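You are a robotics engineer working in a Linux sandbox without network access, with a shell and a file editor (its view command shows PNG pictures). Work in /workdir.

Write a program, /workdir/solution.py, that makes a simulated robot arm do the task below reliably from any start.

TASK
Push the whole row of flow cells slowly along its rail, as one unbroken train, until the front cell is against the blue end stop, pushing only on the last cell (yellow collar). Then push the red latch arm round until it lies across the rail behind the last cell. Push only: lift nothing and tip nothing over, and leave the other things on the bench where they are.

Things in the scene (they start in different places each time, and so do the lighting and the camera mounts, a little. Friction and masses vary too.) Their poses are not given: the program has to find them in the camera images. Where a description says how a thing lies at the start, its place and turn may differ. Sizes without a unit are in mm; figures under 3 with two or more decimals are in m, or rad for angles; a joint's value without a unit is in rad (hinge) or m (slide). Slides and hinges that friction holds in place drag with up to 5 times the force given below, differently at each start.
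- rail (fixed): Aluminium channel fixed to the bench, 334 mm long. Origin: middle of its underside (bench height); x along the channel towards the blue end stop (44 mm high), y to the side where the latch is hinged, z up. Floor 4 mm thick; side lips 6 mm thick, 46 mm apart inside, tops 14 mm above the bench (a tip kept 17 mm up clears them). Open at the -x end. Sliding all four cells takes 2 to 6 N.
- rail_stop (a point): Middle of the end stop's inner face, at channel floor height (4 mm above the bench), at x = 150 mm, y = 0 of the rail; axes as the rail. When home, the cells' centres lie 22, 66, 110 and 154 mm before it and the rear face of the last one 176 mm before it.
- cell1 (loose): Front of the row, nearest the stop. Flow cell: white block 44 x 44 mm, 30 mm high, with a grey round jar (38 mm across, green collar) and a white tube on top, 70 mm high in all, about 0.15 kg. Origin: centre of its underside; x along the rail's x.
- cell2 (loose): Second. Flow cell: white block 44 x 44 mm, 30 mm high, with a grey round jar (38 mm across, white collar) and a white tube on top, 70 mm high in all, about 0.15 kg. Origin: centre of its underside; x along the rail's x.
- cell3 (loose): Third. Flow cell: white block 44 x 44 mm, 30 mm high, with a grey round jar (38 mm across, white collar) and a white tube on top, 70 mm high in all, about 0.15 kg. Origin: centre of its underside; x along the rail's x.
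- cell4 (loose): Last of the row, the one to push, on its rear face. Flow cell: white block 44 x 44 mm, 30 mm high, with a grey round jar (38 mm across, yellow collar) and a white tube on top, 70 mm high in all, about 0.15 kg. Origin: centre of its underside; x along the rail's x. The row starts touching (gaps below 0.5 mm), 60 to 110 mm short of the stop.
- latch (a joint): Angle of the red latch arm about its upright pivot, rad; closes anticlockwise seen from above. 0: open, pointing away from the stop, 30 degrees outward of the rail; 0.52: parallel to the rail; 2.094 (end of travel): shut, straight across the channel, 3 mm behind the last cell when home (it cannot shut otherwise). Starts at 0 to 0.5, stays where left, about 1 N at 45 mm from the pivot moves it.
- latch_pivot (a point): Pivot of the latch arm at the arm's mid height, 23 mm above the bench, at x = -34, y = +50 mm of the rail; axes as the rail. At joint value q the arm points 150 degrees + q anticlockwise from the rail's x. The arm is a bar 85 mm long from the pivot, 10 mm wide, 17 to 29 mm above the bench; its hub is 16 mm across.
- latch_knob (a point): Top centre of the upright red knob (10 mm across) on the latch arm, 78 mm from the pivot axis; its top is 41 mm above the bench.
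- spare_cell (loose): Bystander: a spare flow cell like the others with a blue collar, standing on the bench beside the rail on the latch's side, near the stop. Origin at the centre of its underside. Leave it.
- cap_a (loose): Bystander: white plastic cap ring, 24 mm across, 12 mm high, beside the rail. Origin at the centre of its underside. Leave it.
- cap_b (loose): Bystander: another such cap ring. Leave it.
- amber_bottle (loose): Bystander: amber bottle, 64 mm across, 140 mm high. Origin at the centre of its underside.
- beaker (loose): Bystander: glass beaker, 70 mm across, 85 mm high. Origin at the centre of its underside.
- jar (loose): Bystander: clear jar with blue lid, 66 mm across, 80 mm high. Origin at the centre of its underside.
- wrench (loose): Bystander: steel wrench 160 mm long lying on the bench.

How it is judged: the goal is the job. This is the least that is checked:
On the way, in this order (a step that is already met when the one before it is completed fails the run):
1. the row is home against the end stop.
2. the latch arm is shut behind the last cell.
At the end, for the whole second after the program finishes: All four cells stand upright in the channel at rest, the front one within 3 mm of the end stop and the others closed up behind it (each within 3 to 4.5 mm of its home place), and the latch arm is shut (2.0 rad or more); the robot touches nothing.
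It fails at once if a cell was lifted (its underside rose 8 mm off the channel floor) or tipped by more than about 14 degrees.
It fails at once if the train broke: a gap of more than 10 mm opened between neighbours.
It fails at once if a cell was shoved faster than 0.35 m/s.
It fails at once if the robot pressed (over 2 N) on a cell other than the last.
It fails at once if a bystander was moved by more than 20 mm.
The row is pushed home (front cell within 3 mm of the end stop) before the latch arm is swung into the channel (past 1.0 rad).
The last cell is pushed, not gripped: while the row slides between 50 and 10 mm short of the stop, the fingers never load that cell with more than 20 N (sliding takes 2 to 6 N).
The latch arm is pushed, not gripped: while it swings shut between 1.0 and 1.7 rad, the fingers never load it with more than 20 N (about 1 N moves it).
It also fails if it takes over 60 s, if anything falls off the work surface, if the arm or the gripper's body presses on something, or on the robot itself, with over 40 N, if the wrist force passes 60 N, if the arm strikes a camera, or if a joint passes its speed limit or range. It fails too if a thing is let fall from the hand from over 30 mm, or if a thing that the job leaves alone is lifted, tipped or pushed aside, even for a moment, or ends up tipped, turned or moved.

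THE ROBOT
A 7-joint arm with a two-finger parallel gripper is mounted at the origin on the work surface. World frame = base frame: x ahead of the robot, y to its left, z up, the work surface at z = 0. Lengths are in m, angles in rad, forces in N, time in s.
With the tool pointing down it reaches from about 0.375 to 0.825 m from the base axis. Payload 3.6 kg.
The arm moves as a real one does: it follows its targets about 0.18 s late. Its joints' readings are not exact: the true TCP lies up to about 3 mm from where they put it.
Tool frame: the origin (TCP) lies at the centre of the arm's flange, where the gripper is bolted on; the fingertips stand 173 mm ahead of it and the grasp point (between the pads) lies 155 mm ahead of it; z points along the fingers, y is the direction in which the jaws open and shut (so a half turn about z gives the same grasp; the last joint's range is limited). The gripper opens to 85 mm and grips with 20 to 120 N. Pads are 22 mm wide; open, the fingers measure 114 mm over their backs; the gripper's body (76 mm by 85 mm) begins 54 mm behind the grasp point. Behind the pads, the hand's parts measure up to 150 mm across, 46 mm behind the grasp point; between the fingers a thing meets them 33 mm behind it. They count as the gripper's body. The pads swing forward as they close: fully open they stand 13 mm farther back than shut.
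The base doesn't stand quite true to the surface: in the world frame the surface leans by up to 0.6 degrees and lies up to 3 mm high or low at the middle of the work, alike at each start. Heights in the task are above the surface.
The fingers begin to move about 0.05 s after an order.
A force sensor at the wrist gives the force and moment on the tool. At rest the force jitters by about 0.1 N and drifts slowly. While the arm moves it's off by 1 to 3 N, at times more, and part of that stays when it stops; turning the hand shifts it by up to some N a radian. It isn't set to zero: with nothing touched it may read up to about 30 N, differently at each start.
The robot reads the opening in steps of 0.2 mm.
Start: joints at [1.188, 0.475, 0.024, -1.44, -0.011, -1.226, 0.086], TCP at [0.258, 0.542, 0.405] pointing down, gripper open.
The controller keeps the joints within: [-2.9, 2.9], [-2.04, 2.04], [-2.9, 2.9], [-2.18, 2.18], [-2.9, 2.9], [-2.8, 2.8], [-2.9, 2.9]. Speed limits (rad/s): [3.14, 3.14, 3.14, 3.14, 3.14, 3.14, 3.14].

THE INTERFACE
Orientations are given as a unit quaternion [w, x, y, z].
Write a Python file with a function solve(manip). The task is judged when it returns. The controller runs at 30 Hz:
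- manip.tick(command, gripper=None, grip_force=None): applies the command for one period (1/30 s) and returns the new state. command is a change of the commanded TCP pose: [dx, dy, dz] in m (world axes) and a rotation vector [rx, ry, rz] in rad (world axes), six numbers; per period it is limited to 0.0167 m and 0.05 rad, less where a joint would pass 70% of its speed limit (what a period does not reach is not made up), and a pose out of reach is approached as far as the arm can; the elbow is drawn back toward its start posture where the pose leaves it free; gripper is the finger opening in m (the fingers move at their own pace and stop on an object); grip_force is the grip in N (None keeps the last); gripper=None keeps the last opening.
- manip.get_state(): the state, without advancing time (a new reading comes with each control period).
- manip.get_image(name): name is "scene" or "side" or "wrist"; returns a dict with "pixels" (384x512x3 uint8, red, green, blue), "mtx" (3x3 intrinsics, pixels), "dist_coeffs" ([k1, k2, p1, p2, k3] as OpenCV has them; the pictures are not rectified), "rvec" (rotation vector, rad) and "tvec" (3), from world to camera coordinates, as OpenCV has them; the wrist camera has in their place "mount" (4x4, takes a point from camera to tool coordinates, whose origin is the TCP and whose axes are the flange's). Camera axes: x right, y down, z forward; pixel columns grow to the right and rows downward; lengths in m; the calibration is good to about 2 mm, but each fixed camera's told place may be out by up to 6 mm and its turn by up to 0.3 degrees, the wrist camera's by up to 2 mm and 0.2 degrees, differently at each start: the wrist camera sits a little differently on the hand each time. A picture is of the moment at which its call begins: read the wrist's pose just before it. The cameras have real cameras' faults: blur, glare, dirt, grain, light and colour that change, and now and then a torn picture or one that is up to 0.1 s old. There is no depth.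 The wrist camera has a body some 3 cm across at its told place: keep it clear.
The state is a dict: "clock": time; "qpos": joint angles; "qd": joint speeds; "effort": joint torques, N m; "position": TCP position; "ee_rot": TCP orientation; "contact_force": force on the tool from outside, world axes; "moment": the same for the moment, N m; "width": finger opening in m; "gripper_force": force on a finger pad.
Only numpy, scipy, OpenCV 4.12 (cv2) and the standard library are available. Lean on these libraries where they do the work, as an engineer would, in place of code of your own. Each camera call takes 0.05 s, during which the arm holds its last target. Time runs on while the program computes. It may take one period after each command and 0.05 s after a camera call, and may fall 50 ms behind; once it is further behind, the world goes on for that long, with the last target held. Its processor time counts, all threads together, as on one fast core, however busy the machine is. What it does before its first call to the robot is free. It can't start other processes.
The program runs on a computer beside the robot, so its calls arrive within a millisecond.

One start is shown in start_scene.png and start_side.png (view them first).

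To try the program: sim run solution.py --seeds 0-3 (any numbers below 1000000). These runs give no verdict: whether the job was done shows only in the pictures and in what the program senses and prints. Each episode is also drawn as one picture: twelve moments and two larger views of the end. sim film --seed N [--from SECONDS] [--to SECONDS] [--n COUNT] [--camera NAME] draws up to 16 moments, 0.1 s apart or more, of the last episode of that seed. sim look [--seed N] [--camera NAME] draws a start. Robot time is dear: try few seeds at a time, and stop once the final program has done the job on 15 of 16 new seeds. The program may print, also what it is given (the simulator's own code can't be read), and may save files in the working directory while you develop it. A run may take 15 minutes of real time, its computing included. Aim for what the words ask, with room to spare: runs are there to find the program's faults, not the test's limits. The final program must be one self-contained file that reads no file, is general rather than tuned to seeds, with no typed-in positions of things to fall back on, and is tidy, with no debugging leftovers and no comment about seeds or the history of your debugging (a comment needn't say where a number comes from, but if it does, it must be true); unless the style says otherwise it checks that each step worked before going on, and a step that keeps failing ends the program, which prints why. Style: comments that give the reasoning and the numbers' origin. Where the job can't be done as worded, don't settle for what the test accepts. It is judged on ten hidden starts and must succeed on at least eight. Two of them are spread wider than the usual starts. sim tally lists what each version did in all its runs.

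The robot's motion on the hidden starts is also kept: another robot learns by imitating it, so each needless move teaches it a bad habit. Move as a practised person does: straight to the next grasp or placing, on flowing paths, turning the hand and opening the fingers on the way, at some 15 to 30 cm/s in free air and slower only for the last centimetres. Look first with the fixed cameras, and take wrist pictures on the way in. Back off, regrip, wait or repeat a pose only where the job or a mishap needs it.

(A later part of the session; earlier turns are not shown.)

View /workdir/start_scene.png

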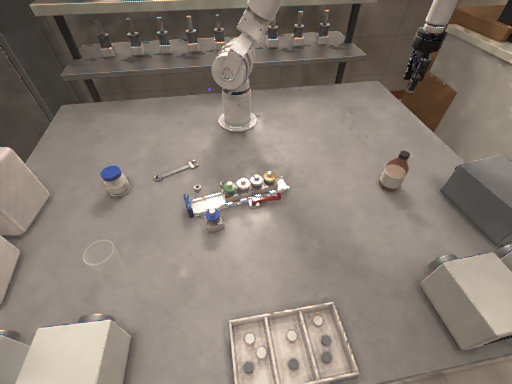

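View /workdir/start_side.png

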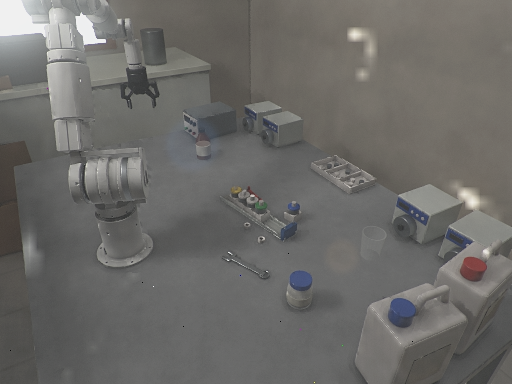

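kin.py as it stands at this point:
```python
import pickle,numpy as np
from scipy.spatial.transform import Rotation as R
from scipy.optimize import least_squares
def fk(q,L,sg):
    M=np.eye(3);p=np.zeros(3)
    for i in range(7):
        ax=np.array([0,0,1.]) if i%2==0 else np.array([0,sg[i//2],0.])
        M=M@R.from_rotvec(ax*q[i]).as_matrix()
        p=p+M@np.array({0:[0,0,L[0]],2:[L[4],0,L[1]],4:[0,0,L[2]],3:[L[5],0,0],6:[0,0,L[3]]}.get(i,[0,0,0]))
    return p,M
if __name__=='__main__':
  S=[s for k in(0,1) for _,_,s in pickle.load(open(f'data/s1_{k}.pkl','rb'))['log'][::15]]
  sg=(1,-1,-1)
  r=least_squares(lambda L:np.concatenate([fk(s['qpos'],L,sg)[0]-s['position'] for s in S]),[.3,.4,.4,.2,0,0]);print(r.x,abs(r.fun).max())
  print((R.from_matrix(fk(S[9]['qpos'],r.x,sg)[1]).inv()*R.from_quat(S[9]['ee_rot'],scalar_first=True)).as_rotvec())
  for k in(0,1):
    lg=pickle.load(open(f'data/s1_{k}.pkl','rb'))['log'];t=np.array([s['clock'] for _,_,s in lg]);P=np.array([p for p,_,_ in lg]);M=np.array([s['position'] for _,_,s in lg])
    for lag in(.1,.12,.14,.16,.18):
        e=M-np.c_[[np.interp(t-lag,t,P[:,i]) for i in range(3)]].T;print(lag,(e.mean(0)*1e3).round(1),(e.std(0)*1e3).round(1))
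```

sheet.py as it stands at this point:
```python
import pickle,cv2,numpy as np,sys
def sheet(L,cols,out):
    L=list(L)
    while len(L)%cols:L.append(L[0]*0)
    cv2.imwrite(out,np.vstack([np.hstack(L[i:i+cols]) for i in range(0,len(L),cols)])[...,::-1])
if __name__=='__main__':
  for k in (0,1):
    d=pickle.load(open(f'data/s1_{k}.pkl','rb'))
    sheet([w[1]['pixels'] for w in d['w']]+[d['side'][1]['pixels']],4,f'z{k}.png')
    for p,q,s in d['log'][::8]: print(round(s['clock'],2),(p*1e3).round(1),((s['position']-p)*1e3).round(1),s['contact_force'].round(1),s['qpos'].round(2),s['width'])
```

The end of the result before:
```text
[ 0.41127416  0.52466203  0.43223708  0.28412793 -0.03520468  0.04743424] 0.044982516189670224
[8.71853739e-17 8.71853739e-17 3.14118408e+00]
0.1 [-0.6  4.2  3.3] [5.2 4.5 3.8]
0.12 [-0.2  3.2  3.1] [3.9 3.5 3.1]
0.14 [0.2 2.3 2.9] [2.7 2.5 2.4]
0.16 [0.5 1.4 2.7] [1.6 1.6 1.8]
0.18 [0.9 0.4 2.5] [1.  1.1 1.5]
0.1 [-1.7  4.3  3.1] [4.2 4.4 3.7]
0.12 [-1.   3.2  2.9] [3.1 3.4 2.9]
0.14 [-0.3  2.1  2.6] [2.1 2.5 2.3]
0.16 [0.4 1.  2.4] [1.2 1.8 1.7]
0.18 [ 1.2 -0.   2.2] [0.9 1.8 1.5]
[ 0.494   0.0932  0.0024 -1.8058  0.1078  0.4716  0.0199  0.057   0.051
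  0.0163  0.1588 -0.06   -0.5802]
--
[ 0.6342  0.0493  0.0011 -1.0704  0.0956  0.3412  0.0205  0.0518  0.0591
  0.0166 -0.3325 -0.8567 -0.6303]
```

```bash
cd /workdir; cat > kin.py <<'E'
import pickle,numpy as np,itertools
from scipy.spatial.transform import Rotation as R
def frames(q,sg):
    M=np.eye(3);o=[M]
    for i in range(7):
        ax=np.array([0,0,sg[i]]) if i%2==0 else np.array([0,sg[i],0.])
        M=M@R.from_rotvec(ax*q[i]*1.).as_matrix();o.append(M)
    return o
S=[s for k in(0,1) for _,_,s in pickle.load(open(f'data/s1_{k}.pkl','rb'))['log'][::12]]
best=[]
for sg in itertools.product((1,-1),repeat=6):
    sg=(1,)+sg
    E=R.concatenate([R.from_matrix(frames(s['qpos'],sg)[-1]).inv()*R.from_quat(s['ee_rot'],scalar_first=True) for s in S])
    best.append(((E*E.mean().inv()).magnitude().max(),sg,E.mean().as_rotvec()))
best.sort(key=lambda t:t[0]);SG=best[0][1];R7=R.from_rotvec(best[0][2]).as_matrix()
A=np.vstack([np.hstack([f[:,c:c+1] for f,c in zip([frames(s['qpos'],SG)[i] for i in(0,1,2,3,4,5,6)],(2,0,2,0,2,0,2))]) for s in S]);b=np.concatenate([s['position'] for s in S])
L=np.linalg.lstsq(A,b,rcond=1e-4)[0]
def fk(q):
    F=frames(q,SG);return sum(F[i][:,c]*l for i,(c,l) in enumerate(zip((2,0,2,0,2,0,2),L))),F[-1]@R7
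if __name__=='__main__':
  print(best[:2],L,abs(A@L-b).max())
  from scipy.optimize import least_squares
  q0=np.array([1.188,.475,.024,-1.44,-.011,-1.226,.086])
  for X,Y,yaw in itertools.product((.45,.68),(-.15,.15),(-50,-90,-130)):
    a=np.radians(yaw);ex=np.array([np.cos(a),np.sin(a),0]);ey=np.cross([0,0,1],ex);out=[]
    for tip,lean in(((-.16,0,.15),20),((-.15,0,.017),20),((-.037,0,.017),20),((-.08,.11,.021),0),((-.05,-.022,.021),0)):
      Rg=R.from_rotvec(-ey*np.radians(lean)).as_matrix()@np.c_[ex,-ey,[0,0,-1]];p=np.array([X,Y,tip[2]])+ex*tip[0]+ey*tip[1]-Rg[:,2]*.173
      def f(q):
        P,M=fk(q);return np.r_[P-p,R.from_matrix(M@Rg.T).as_rotvec(),1e-3*(q[2]+.1)]
      az=np.arctan2(p[1],p[0]);g=q0.copy();g[0]=az;g[6]=az-a
      r=least_squares(f,g);out.append(f"q4 {r.x[3]:.2f} q7 {r.x[6]:.2f}({az-a:.2f}) r{np.hypot(*p[:2]):.2f}"+('!'if r.cost>1e-7 else ''))
    print(X,Y,yaw,' | '.join(out))
E
python3 kin.py
```

```text
[(np.float64(4.874314992413575e-16), (1, 1, 1, -1, 1, -1, 1), array([-1.62621156e-17, -0.00000000e+00,  3.14118408e+00])), (np.float64(0.3464607417565218), (1, 1, 1, -1, -1, -1, 1), array([-0.12184353,  0.01807477,  3.07788506]))] [ 0.38346546 -0.02182791  0.52886486 -0.02305164  0.43483274  0.03870593
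  0.2578647 ] 0.04464686792157297
0.45 -0.15 -50 q4 -2.34 q7 1.71(0.93) r0.31 | q4 -2.51 q7 2.82(0.91) r0.32 | q4 -2.37 q7 2.44(0.68) r0.40 | q4 -1.91 q7 0.74(0.84) r0.48 | q4 -2.06 q7 0.47(0.57) r0.42
0.45 -0.15 -90 q4 -1.87 q7 2.13(1.72) r0.46 | q4 -1.95 q7 2.27(1.70) r0.45 | q4 -2.01 q7 2.14(1.45) r0.45 | q4 -1.71 q7 1.36(1.45) r0.56 | q4 -2.02 q7 1.24(1.34) r0.44
0.45 -0.15 -130 q4 -1.41 q7 2.46(2.30) r0.59 | q4 -1.49 q7 2.50(2.29) r0.58 | q4 -1.71 q7 2.44(2.12) r0.52 | q4 -1.59 q7 1.93(2.00) r0.61 | q4 -1.93 q7 1.97(2.06) r0.48
0.45 0.15 -50 q4 -1.91 q7 2.11(1.67) r0.44 | q4 -1.99 q7 2.26(1.65) r0.44 | q4 -2.04 q7 2.13(1.40) r0.45 | q4 -1.72 q7 1.32(1.40) r0.56 | q4 -2.02 q7 1.18(1.28) r0.44
0.45 0.15 -90 q4 -1.44 q7 2.43(2.26) r0.58 | q4 -1.52 q7 2.48(2.24) r0.58 | q4 -1.73 q7 2.41(2.07) r0.51 | q4 -1.60 q7 1.88(1.96) r0.61 | q4 -1.94 q7 1.91(2.01) r0.47
0.45 0.15 -130 q4 -1.09 q7 2.79(2.76) r0.67 | q4 -1.18 q7 2.80(2.76) r0.66 | q4 -1.51 q7 2.77(2.68) r0.56 | q4 -1.61 q7 2.43(2.50) r0.60 | q4 -1.85 q7 2.59(2.68) r0.51
0.68 -0.15 -50 q4 -1.85 q7 1.36(0.91) r0.54 | q4 -1.91 q7 1.60(0.89) r0.55 | q4 -1.73 q7 1.27(0.75) r0.62 | q4 -1.28 q7 0.78(0.85) r0.71 | q4 -1.49 q7 0.60(0.68) r0.64
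0.68 -0.15 -90 q4 -1.28 q7 1.92(1.67) r0.68 | q4 -1.34 q7 1.98(1.66) r0.68 | q4 -1.39 q7 1.86(1.49) r0.68 | q4 -1.00 q7 1.43(1.48) r0.79 | q4 -1.43 q7 1.35(1.42) r0.67
0.68 -0.15 -130 q4 -0.49 q7 2.34(2.29) r0.82 | q4 -0.63 q7 2.38(2.28) r0.81 | q4 -0.98 q7 2.32(2.17) r0.75 | q4 -0.84 q7 2.03(2.08) r0.83 | q4 -1.31 q7 2.06(2.13) r0.70
0.68 0.15 -50 q4 -1.51 q7 1.74(1.41) r0.63 | q4 -1.58 q7 1.84(1.39) r0.63 | q4 -1.53 q7 1.67(1.22) r0.66 | q4 -1.10 q7 1.19(1.25) r0.77 | q4 -1.46 q7 1.07(1.14) r0.65
0.68 0.15 -90 q4 -0.83 q7 2.18(2.07) r0.77 | q4 -0.92 q7 2.22(2.06) r0.77 | q4 -1.14 q7 2.15(1.92) r0.72 | q4 -0.87 q7 1.81(1.85) r0.82 | q4 -1.36 q7 1.80(1.87) r0.69
0.68 0.15 -130 q4 0.13 q7 2.63(2.64) r0.88! | q4 0.13 q7 2.65(2.63) r0.87! | q4 -0.76 q7 2.62(2.56) r0.77 | q4 -0.85 q7 2.39(2.44) r0.83 | q4 -1.24 q7 2.49(2.55) r0.72
```

```bash
cd /workdir; python3 - <<'E'
s=open('kin.py').read()
a=s.index('A=np.vstack');b=s.index("if __name__")
s=s[:a]+'''A=np.vstack([np.hstack(frames(s['qpos'],SG)) for s in S]);b=np.concatenate([s['position'] for s in S])
L=np.linalg.lstsq(A,b,rcond=1e-7)[0]
def fk(q):
    F=frames(q,SG);return np.hstack(F)@L,F[-1]@R7
'''+s[b:].replace('best[:2],L,','L.reshape(-1,3).round(3),').replace('(.45,.68)','(.47,.66)').replace('(-.15,.15)','(-.12,.12)').replace('(-50,-90,-130)','(-55,-90,-125)')
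open('kin.py','w').write(s)
E
python3 kin.py
```

```text
[[-0.    -0.     0.124]
 [-0.     0.035  0.124]
 [ 0.     0.035  0.244]
 [-0.    -0.03   0.244]
 [ 0.    -0.03   0.198]
 [-0.    -0.028  0.198]
 [ 0.    -0.028  0.072]
 [ 0.     0.     0.072]] 7.216449660063518e-16
0.47 -0.12 -55 q4 -2.32 q7 1.79(1.13) r0.35 | q4 -2.27 q7 4.98(1.11) r0.35 | q4 -2.37 q7 2.21(0.86) r0.42 | q4 -1.87 q7 0.98(0.98) r0.51 | q4 -2.09 q7 0.76(0.75) r0.43
0.47 -0.12 -90 q4 -1.91 q7 2.16(1.78) r0.48 | q4 -2.02 q7 2.30(1.76) r0.48 | q4 -2.09 q7 2.19(1.52) r0.47 | q4 -1.68 q7 1.50(1.50) r0.58 | q4 -2.04 q7 1.43(1.42) r0.45
0.47 -0.12 -125 q4 -1.48 q7 2.46(2.28) r0.60 | q4 -1.59 q7 2.51(2.27) r0.59 | q4 -1.82 q7 2.45(2.10) r0.53 | q4 -1.57 q7 1.99(1.99) r0.62 | q4 -1.95 q7 2.05(2.04) r0.49
0.47 0.12 -55 q4 -1.99 q7 2.10(1.68) r0.46 | q4 -2.11 q7 2.28(1.65) r0.46 | q4 -2.14 q7 2.16(1.41) r0.46 | q4 -1.71 q7 1.41(1.41) r0.57 | q4 -2.05 q7 1.31(1.30) r0.45
0.47 0.12 -90 q4 -1.55 q7 2.40(2.20) r0.58 | q4 -1.66 q7 2.46(2.18) r0.57 | q4 -1.87 q7 2.39(2.00) r0.52 | q4 -1.58 q7 1.90(1.90) r0.61 | q4 -1.97 q7 1.94(1.93) r0.48
0.47 0.12 -125 q4 -1.18 q7 2.73(2.65) r0.67 | q4 -1.31 q7 2.75(2.64) r0.66 | q4 -1.65 q7 2.72(2.54) r0.56 | q4 -1.56 q7 2.38(2.38) r0.62 | q4 -1.88 q7 2.53(2.53) r0.51
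0.66 -0.12 -55 q4 -1.85 q7 1.51(1.07) r0.54 | q4 -1.96 q7 1.74(1.05) r0.54 | q4 -1.78 q7 1.45(0.89) r0.61 | q4 -1.27 q7 0.98(0.97) r0.70 | q4 -1.56 q7 0.81(0.81) r0.62
0.66 -0.12 -90 q4 -1.34 q7 1.96(1.72) r0.67 | q4 -1.44 q7 2.04(1.71) r0.67 | q4 -1.50 q7 1.91(1.53) r0.66 | q4 -0.99 q7 1.53(1.52) r0.77 | q4 -1.49 q7 1.46(1.46) r0.64
0.66 -0.12 -125 q4 -0.63 q7 2.33(2.26) r0.79 | q4 -0.81 q7 2.38(2.25) r0.78 | q4 -1.16 q7 2.32(2.12) r0.72 | q4 -0.81 q7 2.05(2.04) r0.80 | q4 -1.38 q7 2.08(2.08) r0.67
0.66 0.12 -55 q4 -1.57 q7 1.80(1.47) r0.61 | q4 -1.67 q7 1.91(1.45) r0.61 | q4 -1.62 q7 1.74(1.28) r0.64 | q4 -1.09 q7 1.31(1.30) r0.75 | q4 -1.52 q7 1.20(1.20) r0.63
0.66 0.12 -90 q4 -0.96 q7 2.18(2.05) r0.74 | q4 -1.09 q7 2.23(2.03) r0.74 | q4 -1.30 q7 2.15(1.89) r0.69 | q4 -0.86 q7 1.84(1.82) r0.80 | q4 -1.42 q7 1.83(1.83) r0.66
0.66 0.12 -125 q4 0.28 q7 2.66(2.55) r0.84! | q4 -0.30 q7 2.60(2.54) r0.83 | q4 -0.98 q7 2.57(2.45) r0.74 | q4 -0.81 q7 2.35(2.33) r0.81 | q4 -1.31 q7 2.44(2.43) r0.69
```

```bash
cd /workdir; cat > solution.py <<'E'
"""Push the row of flow cells home along its rail, then push the latch arm shut.

1. The fixed cameras find the rail to about a centimetre from its coloured parts.
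2. The hand flies to the rear of the row, shutting its fingers and turning so
   that the wrist camera leads: a trailing camera would have the row hidden by
   the fingers.  Pictures taken on the way in refine the rail's pose.
3. The fingertips push the last cell until the wrist feels the end stop.
4. They hop over the latch arm and sweep it round until its stop is felt.
5. The hand withdraws and a last picture confirms the latch and the row.

Lengths are in m, angles in rad.  Paths are laid out in the rail's frame.
"""
from collections import deque, namedtuple

import cv2
import numpy as np
from scipy.interpolate import BSpline
from scipy.optimize import least_squares
from scipy.spatial.transform import Rotation

cv2.setNumThreads(1)  # all threads' time counts, so more of them gain nothing

# The rail and its parts, from the task description.
STOP_X = 0.150
HOME_FACE_X = STOP_X - 0.176       # rear face of the last cell when home
HOME_CENTRE_X = STOP_X - 0.154     # its centre
ROW_SPAN = 3 * 0.044 + 0.0006      # yellow to green collar, gaps under 0.5 mm each
GAP_RANGE = (0.060, 0.110)         # how far short of the stop the row starts
PIVOT = np.array([-0.034, 0.050])
LATCH_ZERO = np.radians(150)       # direction of the arm at joint value 0
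LATCH_SHUT = 2.094
BAR_LENGTH, BAR_HALF, BAR_Z = 0.085, 0.005, (0.017, 0.029)
HUB_RADIUS = 0.008
KNOB_AT, KNOB_RADIUS, KNOB_Z = 0.078, 0.005, (0.029, 0.041)
# Not in the description: measured by fitting wrist pictures.
COLLAR_RADIUS, COLLAR_Z = 0.020, (0.0515, 0.058)
# Hue and tolerance in degrees, read from white-balanced pictures.
HUES = {"yellow": (49, 18), "green": (135, 35), "red": (356, 18), "blue": (222, 25)}

# The robot, from the description unless noted.
PERIOD, LAG = 1 / 30, 0.18
MAX_STEP, MAX_TURN = 0.0165, 0.049     # just inside the limits per period
TIP_LENGTH = 0.173
TIP_HALF = np.array([0.011, 0.0075])   # shut fingertips; 7.5 mm from wrist pictures
WRIST_TO_TIP = 0.317                   # wrist centre, fitted to joint readings
WRIST_REACH = (0.43, 0.80)             # by that fit the elbow is well in range here
# The last joint reads the hand's azimuth minus its heading, plus up to 0.15 when
# that is large, so this keeps it clear of its 2.9 limit.
MAX_TWIST = 2.55

# Leaning the hand back keeps the finger links, which are wider than the pads,
# off the jar: a push that high would tip the cell.
PUSH_LEAN = np.radians(15)
PUSH_Z = 0.018        # the tip's leading edge is then 21 mm up, about mid block
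SWEEP_Z = 0.021       # 7 mm over the lips, 8 mm under the top of the bar
SWEEP_RADIUS = 0.072  # the tip overlaps the knob too, in case it rides high
HOP_Z = 0.060         # over the knob (41 mm)
COMMIT_Z = 0.090      # over the cells (70 mm); no lower without a wrist fix
TRAVEL_Z = 0.200      # over the tallest bystander (140 mm)

FREE_SPEED, PUSH_SPEED, SWEEP_SPEED = 0.28, 0.04, 0.09
CREEP_SPEED = 0.007   # the arm's lag then adds only 1.3 mm after a stop is felt
ACCEL, TURN_RATE = 0.7, 1.3
SLACK = 0.004         # doubt about where a stop is: camera mount plus picture fit
STOP_FORCE = 4.0      # rise that means a stop; above the sensor's 1 to 3 N error
JAM_FORCE = 14.0      # over twice the row's friction, under the 20 N allowed
ATTEMPTS = 3

# Entries of the scene estimate: the rail's pose, the row's distance from home,
# the latch angle, and how many pixels each colour's outline is swollen by blur.
X, Y, Z, YAW, GAP, LATCH = range(6)
SWELL = {"yellow": 6, "green": 7, "red": 8}

# Sight rays round a coloured part: camera centre, world directions, focal length.
Outline = namedtuple("Outline", "colour eye rays focal")


class Failure(Exception):
    """A step that cannot be completed."""


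def unit(angle):
    return np.array([np.cos(angle), np.sin(angle)])


def rail_axes(scene):
    c, s = unit(scene[YAW])
    return np.array([[c, -s, 0], [s, c, 0], [0, 0, 1]])


def to_world(scene, point):
    return scene[:3] + rail_axes(scene) @ point


def to_rail(scene, point):
    return (point - scene[:3]) @ rail_axes(scene)


# ------------------------------------------------------------------ pictures

def colour_blobs(pixels, colours, min_area):
    """Yield (colour, contour) for each patch of the given colours."""
    image = cv2.GaussianBlur(pixels.astype(np.float32), (0, 0), 0.8)
    # The grey bench fills most of every view, so it sets colour and exposure.
    bench = np.median(image[::6, ::6].reshape(-1, 3), axis=0)
    balanced = image / np.maximum(bench, 1)
    hue, sat, val = cv2.split(cv2.cvtColor(balanced, cv2.COLOR_RGB2HSV))
    chroma = sat * val
    vivid = (sat > 0.2) & (chroma > 0.12)
    for colour in colours:
        centre, tolerance = HUES[colour]
        mask = vivid & (np.abs(np.abs(hue - centre) - 180) > 180 - tolerance)
        _, labels, stats, _ = cv2.connectedComponentsWithStats(mask.astype(np.uint8))
        for label in np.flatnonzero(stats[1:, cv2.CC_STAT_AREA] >= min_area) + 1:
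            u, v, width, height = stats[label, :4]
            box = np.s_[v:v + height, u:u + width]
            blob = labels[box] == label
            # Shed the patch's paler fringe: blur, and reflections in the metal.
            blob &= ((sat[box] > 0.55 * np.median(sat[box][blob]))
                     & (chroma[box] > 0.3 * np.median(chroma[box][blob])))
            contours, _ = cv2.findContours(blob.astype(np.uint8), cv2.RETR_EXTERNAL,
                                           cv2.CHAIN_APPROX_NONE, offset=(int(u), int(v)))
            if contours:
                yield colour, max(contours, key=len)[:, 0]


def sight_rays(picture, camera_axes, points):
    """World directions of the rays through the given pixels."""
    flat = cv2.undistortPoints(np.float64(points).reshape(-1, 1, 2),
                               picture["mtx"], picture["dist_coeffs"])[:, 0]
    return np.column_stack([flat, np.ones(len(flat))]) @ camera_axes.T


def cut_at_height(eye, ray, z):
    """The x and y at which a ray passes height z."""
    return eye[:2] + ray[:2] * (z - eye[2]) / ray[2]


def rough_scene(pictures):
    """First estimate of the scene from the fixed cameras, or None."""
    heights = {"yellow": COLLAR_Z[1], "green": COLLAR_Z[1], "red": 0.025, "blue": 0.025}
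    views = []
    for picture in pictures:
        axes = Rotation.from_rotvec(np.ravel(picture["rvec"])).as_matrix().T
        eye = -axes @ np.ravel(picture["tvec"])
        spots = {colour: [] for colour in HUES}
        for colour, contour in colour_blobs(picture["pixels"], HUES, min_area=14):
            middle = (contour.min(axis=0) + contour.max(axis=0)) / 2
            ray = sight_rays(picture, axes, middle)[0]
            spot = cut_at_height(eye, ray, heights[colour])
            if ray[2] < 0 and np.linalg.norm(spot) < 0.95:  # in or near reach
                spots[colour].append(spot)
        views.append(spots)

    # Every yellow-green pair the right distance apart, with every gap, is a
    # candidate; the true one also explains a red and a blue patch, in both views.
    best_score, best = 0.0, None
    gaps = np.arange(GAP_RANGE[0] - 0.01, GAP_RANGE[1] + 0.011, 0.005)
    for yellow in (p for spots in views for p in spots["yellow"]):
        for green in (p for spots in views for p in spots["green"]):
            span = np.linalg.norm(green - yellow)
            if abs(span - ROW_SPAN) > 0.025:
                continue
            along = (green - yellow) / span
            across = np.array([-along[1], along[0]])
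            last = (yellow + green - ROW_SPAN * along) / 2
            origins = last + np.outer(gaps - HOME_CENTRE_X, along)
            arm_middle = PIVOT + BAR_LENGTH / 2 * unit(LATCH_ZERO + 0.25)
            expected = {"yellow": last[None], "green": (last + ROW_SPAN * along)[None],
                        "red": origins + arm_middle @ [along, across],
                        "blue": origins + (STOP_X + 0.008) * along}
            score = np.zeros(len(gaps))
            for spots in views:
                for colour, places in expected.items():
                    if spots[colour]:
                        miss = np.linalg.norm(places[:, None] - spots[colour], axis=2)
                        score += np.exp(-(miss.min(axis=1) / 0.025) ** 2)
            k = score.argmax()
            if score[k] > best_score:
                yaw = np.arctan2(along[1], along[0])
                best_score = score[k]
                best = np.array([*origins[k], 0, yaw, gaps[k], 0.25, 0, 0, 0])
    return best if best_score > 2.5 else None  # more than one pair's own two points


def collar_x(colour, scene):
    return HOME_CENTRE_X - scene[GAP] + (ROW_SPAN if colour == "green" else 0)


def wrist_outlines(picture, state, scene):
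    """Outlines of the two collars and the latch arm, as far as they are in view."""
    tool = Rotation.from_quat(state["ee_rot"], scalar_first=True).as_matrix()
    mount, matrix = np.asarray(picture["mount"]), np.asarray(picture["mtx"])
    eye, axes = state["position"] + tool @ mount[:3, 3], tool @ mount[:3, :3]
    # Use only the rows above the fingertips, where the hand hides nothing.
    tip = matrix @ ((np.array([TIP_HALF[0], 0, TIP_LENGTH]) - mount[:3, 3]) @ mount[:3, :3])
    pixels = picture["pixels"][:int(tip[1] / tip[2]) - 4]
    far_corner = np.array(pixels.shape[1::-1]) - 1

    found = {}
    for colour, contour in colour_blobs(pixels, SWELL, min_area=120):
        if colour == "red":
            place, leeway = np.array([*PIVOT, BAR_Z[1]]), BAR_LENGTH
        else:
            place, leeway = np.array([collar_x(colour, scene), 0, COLLAR_Z[1]]), 0.04
            # The tube bites into a collar's outline; only the convex part is rim.
            hull = cv2.convexHull(contour)
            contour = contour[[cv2.pointPolygonTest(hull, point, True) < 1
                               for point in contour.astype(float)]]
        contour = contour[((contour > 0) & (contour < far_corner)).all(axis=1)]
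        if len(contour) < max(40, found.get(colour, (0,))[0]):
            continue
        rays = sight_rays(picture, axes, contour[np.linspace(0, len(contour) - 1, 40, dtype=int)])
        place = to_world(scene, place)
        if np.linalg.norm(cut_at_height(eye, rays.mean(axis=0), place[2]) - place[:2]) < leeway:
            found[colour] = len(contour), Outline(colour, eye, rays, matrix[0, 0])
    return [outline for _, outline in found.values()]


def outline_error(outline, scene):
    """Signed distance in pixels of each ray from the silhouette of its part.

    All parts are upright prisms: a ray's distance from one is the least, over
    the part's height, of its distance from the part's plan.  Plan points are
    complex numbers, which makes turning them a product.
    """
    eye, rays = to_rail(scene, outline.eye), outline.rays @ rail_axes(scene)
    slope = (rays[:, 0] + 1j * rays[:, 1]) / rays[:, 2]

    def plan(low, high):
        heights = low + (high - low) * np.array([[0], [0.33], [0.67], [1]])
        return complex(*eye[:2]) + (heights - eye[2]) * slope

    if outline.colour == "red":
        turn = np.exp(-1j * (LATCH_ZERO + scene[LATCH]))
        bar, knob = ((plan(*z) - complex(*PIVOT)) * turn for z in (BAR_Z, KNOB_Z))
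        distance = np.minimum.reduce([
            np.maximum(abs(bar.real - BAR_LENGTH / 2) - BAR_LENGTH / 2, abs(bar.imag) - BAR_HALF),
            abs(bar) - HUB_RADIUS,
            abs(knob - KNOB_AT) - KNOB_RADIUS])
        depth = eye[2] - BAR_Z[1]
    else:
        distance = abs(plan(*COLLAR_Z) - collar_x(outline.colour, scene)) - COLLAR_RADIUS
        depth = eye[2] - COLLAR_Z[1]
    return distance.min(axis=0) * outline.focal / depth - scene[SWELL[outline.colour]]


def fits(outline, scene):
    return np.median(np.abs(outline_error(outline, scene))) < 1.5


def fit_scene(outlines, scene):
    """Refine the estimate; the robust loss outvotes stale, torn or glared pictures."""
    def residuals(s):
        # Weak priors hold whatever the pictures so far leave open.
        priors = np.r_[s[Z] / 0.003, s[SWELL["yellow"]:] * 2, (s - scene)[:2] / 0.02,
                       (s - scene)[YAW:LATCH + 1] / [0.1, 0.02, 0.5]]
        return np.concatenate([outline_error(o, s) for o in outlines] + [priors])

    scale = [0.001, 0.001, 0.001, 0.01, 0.001, 0.02, 1, 1, 1]
    settled = all(fits(o, scene) for o in outlines)
    # A wide loss pulls in a poor start; the narrow one then ignores outliers.
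    stages = [("cauchy", 1.0)] if settled else [("soft_l1", 4.0), ("cauchy", 1.0)]
    estimate = scene
    for loss, width in stages:
        estimate = least_squares(residuals, estimate, loss=loss, f_scale=width, x_scale=scale,
                                 ftol=1e-3, max_nfev=8).x
    return estimate


def scan(outline, scene, entry, values):
    """The scene with one entry set to the value that suits the outline best."""
    trials = np.tile(scene, (len(values), 1))
    trials[:, entry] = values
    return min(trials, key=lambda s: np.minimum(np.abs(outline_error(outline, s)), 5).sum())


# -------------------------------------------------------------------- motion

def timed_path(controls, end_speed):
    """Time a smooth path from rest; rows are x, y, z, lean, heading, speed limit.

    A quadratic B-spline rounds the corners of the control polygon and touches
    each inner side at its middle.  Returns times and rows without the speed.
    """
    spans = len(controls) - 2
    knots = np.r_[0, 0, np.arange(spans + 1), spans, spans]
    rows = BSpline(knots, np.array(controls), 2)(np.linspace(0, spans, 60 * spans))
    steps = np.diff(rows, axis=0)
    length = np.maximum(np.linalg.norm(steps[:, :3], axis=1), 1e-9)
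    turn = np.linalg.norm(steps[:, 3:5], axis=1) / length
    bend = np.linalg.norm(np.diff(steps[:, :3] / length[:, None], axis=0), axis=1) / length[1:]
    speed = np.r_[0, np.minimum.reduce([rows[1:-1, 5], TURN_RATE / (turn[1:] + 1e-9),
                                        np.sqrt(ACCEL / (bend + 1e-9))]), end_speed]
    for i, step in enumerate(length):
        speed[i + 1] = min(speed[i + 1], np.sqrt(speed[i] ** 2 + 2 * ACCEL * step))
    for i, step in reversed(list(enumerate(length))):
        speed[i] = min(speed[i], np.sqrt(speed[i + 1] ** 2 + 2 * ACCEL * step))
    return np.r_[0, np.cumsum(2 * length / (speed[1:] + speed[:-1]))], rows[:, :5]


def hand_rotation(scene, pose):
    """Orientation for a pose: tip x, y, z, lean and heading in the rail's frame.

    Heading 0 puts the camera ahead of the fingers.  Near the arm's limits the
    hand turns less, or tilts across the rail; pushing with the tip allows both.
    """
    lean, heading = pose[3:]
    along, across, _ = rail_axes(scene).T
    wrist = to_world(scene, pose[:3]) - along * WRIST_TO_TIP * np.sin(lean)
    radius, azimuth = np.hypot(*wrist[:2]), np.arctan2(wrist[1], wrist[0])
    shift = (np.clip(radius, *WRIST_REACH) - radius) * np.sign(across @ wrist)
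    tilt = np.clip(shift / WRIST_TO_TIP, -0.22, 0.22)
    heading = max(scene[YAW] + heading, azimuth - MAX_TWIST)
    return (Rotation.from_rotvec(-lean * across - tilt * along)
            * Rotation.from_euler("xz", [np.pi, heading]))


class Job:
    """Carries out the task, keeping the scene estimate and the commanded pose."""

    def __init__(self, manip):
        self.manip = manip
        self.scene = self.find_rail()
        self.frame = self.scene.copy()  # follows the estimate smoothly; paths use it
        self.outlines = []
        self.state = manip.get_state()
        self.position = self.state["position"].copy()
        self.rotation = Rotation.from_quat(self.state["ee_rot"], scalar_first=True)
        self.clock = self.state["clock"]
        tip = self.tip()
        self.targets = deque([(self.clock, *tip)], maxlen=12)
        self.trim = np.zeros(3)
        side = self.rotation.apply([1, 0, 0])
        self.pose = np.r_[to_rail(self.frame, tip), 0,
                          np.arctan2(side[1], side[0]) - self.frame[YAW]]

    # Sensing

    def tip(self):
        """Where the joints say the fingertips are, in the world."""
        rotation = Rotation.from_quat(self.state["ee_rot"], scalar_first=True)
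        return self.state["position"] + rotation.apply([0, 0, TIP_LENGTH])

    def find_rail(self):
        for _ in range(2 * ATTEMPTS):
            scene = rough_scene([self.manip.get_image(name) for name in ("scene", "side")])
            if scene is not None:
                return scene
        raise Failure("the fixed cameras do not show the row of cells")

    def look(self, scene):
        state = self.manip.get_state()
        return wrist_outlines(self.manip.get_image("wrist"), state, scene)

    def refine(self):
        """Add a wrist picture to the estimate, which rests on the last five or so."""
        seen = self.look(self.scene)
        if len(seen) >= 2:
            self.outlines = (self.outlines + seen)[-14:]
            self.scene = fit_scene(self.outlines, self.scene)

    def has_fix(self):
        """Whether two pictures each of the last cell and the latch fit the estimate."""
        good = [o.colour for o in self.outlines if fits(o, self.scene)]
        return min(good.count("yellow"), good.count("red")) >= 2

    def inspect(self):
        """Measure the row's gap and the latch angle afresh, from above the latch."""
        ranges = {"yellow": (GAP, np.arange(-0.005, 0.02, 0.0005)),
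                  "red": (LATCH, np.arange(-0.05, 2.2, 0.015))}
        expected = self.scene.copy()
        expected[GAP] = 0
        for _ in range(2 * ATTEMPTS):
            for outline in self.look(expected):
                if outline.colour in ranges:
                    scene = scan(outline, self.scene, *ranges[outline.colour])
                    if np.median(np.abs(outline_error(outline, scene))) < 3:
                        self.scene = scene
                        del ranges[outline.colour]
            if not ranges:
                return
            self.move_to(self.pose)
        raise Failure("the wrist camera cannot make out the latch and the last cell")

    # Moving

    def elapsed(self):
        """How far to advance a path: the time since last asked, so that it keeps
        its pace across a picture, but never enough to make the hand jump."""
        now = self.manip.get_state()["clock"]
        step, self.clock = np.clip(now - self.clock, PERIOD, 2.5 * PERIOD), now
        return step

    def move_to(self, pose):
        """Command one period towards a pose, with the fingers shut."""
        self.pose = pose
        self.frame += 0.2 * (self.scene - self.frame)
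        target = to_world(self.frame, pose[:3])
        turn = (hand_rotation(self.frame, pose) * self.rotation.inv()).as_rotvec()
        turn *= MAX_TURN / max(np.linalg.norm(turn), MAX_TURN)
        self.rotation = Rotation.from_rotvec(turn) * self.rotation
        step = target + self.trim - self.rotation.apply([0, 0, TIP_LENGTH]) - self.position
        step *= MAX_STEP / max(np.linalg.norm(step), MAX_STEP)
        self.position += step
        self.state = self.manip.tick(np.r_[step, turn], gripper=0.0)

        # The arm settles a millimetre or two off its target.  Trim that out at
        # low speed, where the error against the delayed target is not just lag.
        self.targets.append((self.state["clock"], *target))
        times, *history = np.array(self.targets).T
        due = np.array([np.interp(times[-1] - LAG, times, axis) for axis in history])
        if np.linalg.norm(target - due) < 0.1 * LAG:
            self.trim = np.clip(self.trim + 2 * PERIOD * (due - self.tip()), -0.006, 0.006)

    def glide(self, controls, end_speed):
        """Yield the poses, one a period, of a smooth path from the present pose."""
        times, rows = timed_path([[*self.pose, FREE_SPEED]] + controls, end_speed)
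        t = 0.0
        while t < times[-1]:
            t += self.elapsed()
            yield np.array([np.interp(t, times, column) for column in rows.T])

    def push_to_stop(self, pose_at, length, speed):
        """Push along a track until its hard stop is felt; True if that is where expected.

        pose_at maps the distance still to go to a pose.  The force is compared
        with its value while sliding, which cancels friction and sensor bias.
        """
        free_force = self.state["contact_force"].copy()
        sliding = deque([free_force], maxlen=15)
        recent = deque(maxlen=2)
        end = to_world(self.frame, pose_at(0)[:3])
        final_direction = end - to_world(self.frame, pose_at(0.001)[:3])
        final_direction /= np.linalg.norm(final_direction)
        remaining = length
        while remaining > -2.5 * SLACK:
            # Brake gently (0.15 m/s^2) to a creep where the stop may first be met.
            braking = np.sqrt(CREEP_SPEED ** 2 + 2 * 0.15 * max(remaining - SLACK, 0))
            remaining -= min(speed, braking) * self.elapsed()
            self.move_to(pose_at(remaining))
            recent.append(self.state["contact_force"])
            force = np.mean(recent, axis=0)
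            short = (end - self.tip()) @ final_direction
            if remaining > SLACK or short > 1.5 * SLACK:
                sliding.append(force)
            elif (np.median(sliding, axis=0) - force) @ final_direction > STOP_FORCE:
                return abs(short) < 1.5 * SLACK
            if np.linalg.norm(force - free_force) > JAM_FORCE:
                return False
        return False

    def tip_reach(self, pose):
        """How far the fingertips' leading edge lies ahead of their centre, along the rail."""
        along = rail_axes(self.frame)[:, 0]
        return np.abs(hand_rotation(self.frame, pose).inv().apply(along)[:2]) @ TIP_HALF

    # The steps of the task

    def push_pose(self, gap):
        """Pose that touches the last cell when the row is that far from home."""
        pose = np.array([HOME_FACE_X - gap, 0, PUSH_Z, PUSH_LEAN, 0])
        pose[0] -= self.tip_reach(pose)
        return pose

    def sweep_pose(self, arc):
        """Pose on the circle about the pivot, that much arc before the latch is shut."""
        pose = np.array([PIVOT[0], PIVOT[1] - SWEEP_RADIUS, SWEEP_Z, 0, 0])
        shut = complex(-BAR_HALF - self.tip_reach(pose), -SWEEP_RADIUS)
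        tip = shut * np.exp(-1j * arc / SWEEP_RADIUS)
        pose[:2] = PIVOT + [tip.real, tip.imag]
        return pose

    def approach_row(self):
        """Fly in high, then drop behind the last cell, taking pictures on the way."""
        run_up = 0.007
        planned_gap = self.frame[GAP]
        x = self.push_pose(planned_gap + run_up)[0]
        above = np.array([x - 0.03, 0, TRAVEL_Z - 0.03, PUSH_LEAN, 0])
        controls = [[*above, 0.22],
                    [x - 0.017, 0, PUSH_Z + 0.03, PUSH_LEAN, 0, 0.15],
                    [x - 0.012, 0, PUSH_Z, PUSH_LEAN, 0, 0.06],
                    [x, 0, PUSH_Z, PUSH_LEAN, 0, PUSH_SPEED]]
        if np.linalg.norm((above - self.pose)[:2]) > 0.1:  # from afar: stay high until near
            via = above + 0.3 * (self.pose - above)
            via[2] = TRAVEL_Z + 0.01
            controls.insert(0, [*via, FREE_SPEED])

        self.outlines, committed, next_picture = [], False, 0.0
        for pose in self.glide(controls, PUSH_SPEED):
            if not committed and pose[2] < min(COMMIT_Z, self.pose[2]):
                self.wait_for_fix()
                committed = True
            pose[0] += planned_gap - self.frame[GAP]  # the path moves with the cell
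            self.move_to(pose)
            # The rail comes into view about a radian before the turn ends.
            if abs(pose[4]) < 1.0 and pose[2] > 0.04 and self.clock > next_picture:
                self.refine()
                next_picture = self.clock + 0.25

    def wait_for_fix(self):
        for _ in range(5 * ATTEMPTS):
            if self.has_fix():
                return
            self.move_to(self.pose)
            self.refine()
        raise Failure("the wrist pictures do not match the rail")

    def approach_latch(self, arc):
        """Back off, hop over the latch arm and come down behind it, already sweeping."""
        x, y, z, lean, _ = self.pose
        behind, start = self.sweep_pose(arc + 0.010), self.sweep_pose(arc)
        controls = [[x - 0.012, y, z, lean, 0, 0.15],
                    [x - 0.020, y, HOP_Z, lean, 0, 0.2],
                    [*behind[:2], HOP_Z + 0.01, 0, 0, 0.2],
                    [*behind, SWEEP_SPEED],
                    [*start, SWEEP_SPEED]]
        for pose in self.glide(controls, SWEEP_SPEED):
            self.move_to(pose)

    def withdraw(self):
        """Leave the contact sideways, so as to drag nothing upwards, then rise."""
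        times, *history = np.array(self.targets).T
        back = to_rail(self.frame, np.array(history)[:, 0]) - self.pose[:3]
        x, y = self.pose[:2] + 0.012 * back[:2] / np.linalg.norm(back[:2])
        z, lean = self.pose[2:4]
        for pose in self.glide([[x, y, z, lean, 0, 0.15],
                                [x - 0.015, y, COMMIT_Z + 0.01, lean, 0, 0.2]], 0):
            self.move_to(pose)
        for _ in range(round(LAG / PERIOD)):  # let the arm catch up before any picture
            self.move_to(self.pose)

    def push_row_home(self):
        for _ in range(ATTEMPTS):
            self.approach_row()
            start = self.push_pose(0)[0] - self.pose[0]
            if self.push_to_stop(self.push_pose, start, PUSH_SPEED):
                return
            print("the row did not stop at its home place; looking again")
            self.scene[GAP] = np.clip(self.push_pose(0)[0] - to_rail(self.frame, self.tip())[0],
                                      0, self.scene[GAP])
            self.withdraw()
            self.frame[GAP] = self.scene[GAP]
        raise Failure("the row cannot be pushed home")

    def shut_latch(self):
        for _ in range(ATTEMPTS):
            # Land 6 mm of arc short of the arm, more than the doubt about its place.
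            arc = (LATCH_SHUT - self.scene[LATCH]) * SWEEP_RADIUS + 0.006
            self.approach_latch(arc)
            self.push_to_stop(self.sweep_pose, arc, SWEEP_SPEED)
            self.withdraw()
            self.inspect()
            print(f"seen: row {1000 * self.scene[GAP]:.1f} mm from home, "
                  f"latch at {self.scene[LATCH]:.2f} rad")
            if self.scene[GAP] > 0.003:
                raise Failure("the row is no longer home")
            if self.scene[LATCH] > 2.03:  # 2.0 is required; the rest is for the picture's error
                return
        raise Failure("the latch will not shut")


def solve(manip):
    try:
        job = Job(manip)
        job.push_row_home()
        job.shut_latch()
        print("done: the row is home and the latch is shut")
    except Failure as failure:
        print(f"stopped: {failure}")
E
cat > t4.py <<'E'
import pickle,glob,re,time,cv2,numpy as np
import solution as S
from sheet import sheet
np.set_printoptions(precision=4,suppress=True,linewidth=150)
d=pickle.load(open('data/s1_0.pkl','rb'));L=[]
for f in sorted(glob.glob('pics/look_*.png'),key=lambda f:int(re.findall(r'\d+',f)[0])):
    if f.endswith('_7.png'):continue
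    p=dict(d['scene'][0]);p['pixels']=cv2.imread(f)[...,::-1].copy();t=time.time();s=S.rough_scene([p]);print(f,None if s is None else s[:5],round(time.time()-t,3))
rng=np.random.default_rng(0)
for k in(0,1):
    d=pickle.load(open(f'data/s1_{k}.pkl','rb'));t=time.time();s0=S.rough_scene([d['scene'][0],d['side'][0]]);print(s0,time.time()-t)
    for tr in range(5):
        s=s0.copy();O=[]
        if tr:s[:6]+=rng.uniform(-1,1,6)*[.012,.012,0,.08,.02,.25]
        for i in(3,4,5,8,9):
            st,im,_=d['w'][i];t=time.time();o=S.wrist_outlines(im,st,s);t1=time.time();O+=o;s=S.fit_scene(O,s)
            if tr==0 or i in(3,9):print(i,len(o),s,sum(S.fits(x,s) for x in O),len(O),round(t1-t,3),round(time.time()-t1,3))
E
python3 t4.py
```

```text
pics/look_1.png [ 0.6464  0.0389  0.     -1.0366  0.1   ] 0.018
pics/look_2.png [ 0.4469 -0.1045  0.     -2.0328  0.085 ] 0.015
pics/look_3.png [ 0.4478 -0.1179  0.     -1.4771  0.11  ] 0.018
pics/look_4.png [ 0.5512  0.0826  0.     -1.9969  0.08  ] 0.017
pics/look_5.png [ 0.5017  0.0878  0.     -1.8003  0.11  ] 0.021
pics/look_6.png [ 0.5085 -0.0557  0.     -1.6887  0.06  ] 0.016
pics/look_8.png [ 0.5705 -0.0754  0.     -1.942   0.09  ] 0.019
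pics/look_9.png [ 0.4982 -0.1182  0.     -2.121   0.105 ] 0.014
pics/look_10.png [ 0.5499  0.0414  0.     -1.9781  0.095 ] 0.012
pics/look_11.png [ 0.5685 -0.0832  0.     -1.8361  0.105 ] 0.013
pics/look_12.png [ 0.5098 -0.0431  0.     -1.1818  0.08  ] 0.016
pics/look_13.png [ 0.5217  0.0752  0.     -2.0265  0.085 ] 0.013
pics/look_14.png [ 0.4705 -0.0865  0.     -1.7124  0.075 ] 0.012
pics/look_15.png [ 0.5207 -0.1628  0.     -1.677   0.1   ] 0.013
pics/look_16.png [ 0.5888  0.04    0.     -2.0359  0.065 ] 0.012
pics/look_17.png [ 0.5867 -0.0515  0.     -2.0208  0.095 ] 0.014
pics/look_18.png [ 0.4599 -0.023   0.     -1.4837  0.09  ] 0.014
pics/look_19.png [ 0.4469 -0.1098  0.     -1.9378  0.08  ] 0.012
pics/look_20.png [ 0.5762 -0.025   0.     -1.4275  0.085 ] 0.013
pics/look_21.png [ 0.5307 -0.0126  0.     -2.0523  0.08  ] 0.012
pics/look_22.png [ 0.4828  0.0109  0.     -1.5766  0.085 ] 0.009
pics/look_23.png [ 0.5099  0.0154  0.     -1.7712  0.115 ] 0.014
pics/look_24.png [ 0.5626 -0.0892  0.     -1.343   0.07  ] 0.014
pics/look_25.png [ 0.488  -0.0201  0.     -1.8152  0.065 ] 0.016
pics/look_26.png [ 0.5747 -0.0222  0.     -2.059   0.11  ] 0.015
pics/look_27.png [ 0.5385 -0.0896  0.     -1.8664  0.105 ] 0.014
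pics/look_28.png [ 0.5028 -0.0387  0.     -1.4812  0.07  ] 0.015
pics/look_29.png [ 0.5659 -0.0397  0.     -1.564   0.08  ] 0.014
pics/look_30.png [ 0.5901 -0.0485  0.     -1.7238  0.08  ] 0.016
pics/look_31.png [ 0.5286  0.0766  0.     -1.828   0.085 ] 0.015
pics/look_32.png [ 0.4816 -0.0199  0.     -1.3742  0.085 ] 0.017
pics/look_33.png [ 0.5427  0.0558  0.     -1.0727  0.105 ] 0.013
pics/look_34.png [ 0.5888 -0.0114  0.     -1.6846  0.075 ] 0.014
pics/look_35.png [ 0.5186  0.0926  0.     -1.3664  0.09  ] 0.016
pics/look_36.png [ 0.4509  0.0408  0.     -1.4204  0.065 ] 0.012
pics/look_37.png [ 0.5087 -0.1379  0.     -1.7296  0.085 ] 0.013
[ 0.5028  0.0927  0.     -1.8003  0.105   0.25    0.      0.      0.    ] 0.027628421783447266
3 3 [ 0.4948  0.0923  0.0016 -1.8042  0.1077  0.4756  0.0606 -0.3963 -0.432 ] 3 3 0.006 0.015
4 3 [ 0.4943  0.0931  0.0027 -1.8038  0.1081  0.4733 -0.0494 -0.3477 -0.4715] 6 6 0.006 0.013
5 3 [ 0.4943  0.0935  0.0029 -1.8028  0.1081  0.4719 -0.1051 -0.3285 -0.5164] 9 9 0.006 0.011
8 3 [ 0.4943  0.0932  0.0021 -1.8036  0.108   0.4718 -0.1015 -0.2767 -0.5796] 12 12 0.006 0.015
9 2 [ 0.4942  0.0927  0.0017 -1.8043  0.1081  0.4706 -0.1158 -0.2418 -0.6309] 14 14 0.006 0.021
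3 3 [ 0.4948  0.0923  0.0016 -1.8042  0.1077  0.4757  0.0612 -0.3963 -0.4312] 3 3 0.006 0.015
9 2 [ 0.4942  0.0927  0.0017 -1.8043  0.1081  0.4706 -0.1158 -0.2418 -0.6309] 14 14 0.007 0.02
3 3 [ 0.4948  0.0922  0.0016 -1.8041  0.1077  0.475   0.0607 -0.3962 -0.4322] 3 3 0.009 0.024
9 2 [ 0.4942  0.0927  0.0017 -1.8043  0.1081  0.4706 -0.1158 -0.2418 -0.6309] 14 14 0.007 0.028
3 3 [ 0.4948  0.0923  0.0016 -1.8042  0.1077  0.4756  0.0612 -0.3963 -0.4308] 3 3 0.008 0.02
9 2 [ 0.4942  0.0927  0.0017 -1.8043  0.1081  0.4706 -0.1158 -0.2418 -0.6309] 14 14 0.006 0.017
3 3 [ 0.4948  0.0923  0.0016 -1.8043  0.1077  0.4753  0.0615 -0.3956 -0.4336] 3 3 0.006 0.019
9 2 [ 0.4942  0.0927  0.0017 -1.8043  0.1081  0.4706 -0.1158 -0.2418 -0.6309] 14 14 0.007 0.022
[ 0.6407  0.0458  0.     -1.0796  0.095   0.25    0.      0.      0.    ] 0.01788783073425293
3 3 [ 0.6325  0.05    0.001  -1.0722  0.0941  0.34    0.0327 -0.163  -0.5935] 3 3 0.004 0.017
4 3 [ 0.6332  0.0497  0.0013 -1.0712  0.0948  0.3396  0.0947 -0.1784 -0.5819] 6 6 0.004 0.011
5 3 [ 0.6334  0.05    0.0018 -1.0699  0.0951  0.3396  0.1194 -0.1731 -0.579 ] 9 9 0.004 0.013
8 3 [ 0.6338  0.0497  0.0018 -1.0699  0.0952  0.342   0.1867 -0.1357 -0.6155] 12 12 0.004 0.016
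9 3 [ 0.634   0.0495  0.0017 -1.0704  0.0952  0.3424  0.2365 -0.2095 -0.6518] 15 15 0.004 0.02
3 3 [ 0.6325  0.0499  0.001  -1.0721  0.0942  0.34    0.0327 -0.1613 -0.5945] 3 3 0.004 0.014
9 3 [ 0.634   0.0495  0.0017 -1.0704  0.0952  0.3424  0.2365 -0.2095 -0.6518] 15 15 0.005 0.018
3 3 [ 0.6325  0.0499  0.001  -1.0722  0.0942  0.34    0.0329 -0.1618 -0.5944] 3 3 0.004 0.016
9 3 [ 0.634   0.0495  0.0017 -1.0704  0.0952  0.3424  0.2365 -0.2095 -0.6518] 15 15 0.005 0.018
3 3 [ 0.6325  0.05    0.001  -1.0722  0.0941  0.3401  0.0318 -0.1638 -0.5937] 3 3 0.004 0.014
9 3 [ 0.634   0.0495  0.0017 -1.0704  0.0952  0.3424  0.2365 -0.2095 -0.6518] 15 15 0.004 0.017
3 3 [ 0.6325  0.0499  0.001  -1.0722  0.0942  0.34    0.0331 -0.1616 -0.5952] 3 3 0.005 0.02
9 3 [ 0.634   0.0495  0.0017 -1.0704  0.0952  0.3424  0.2365 -0.2095 -0.6518] 15 15 0.005 0.018
```

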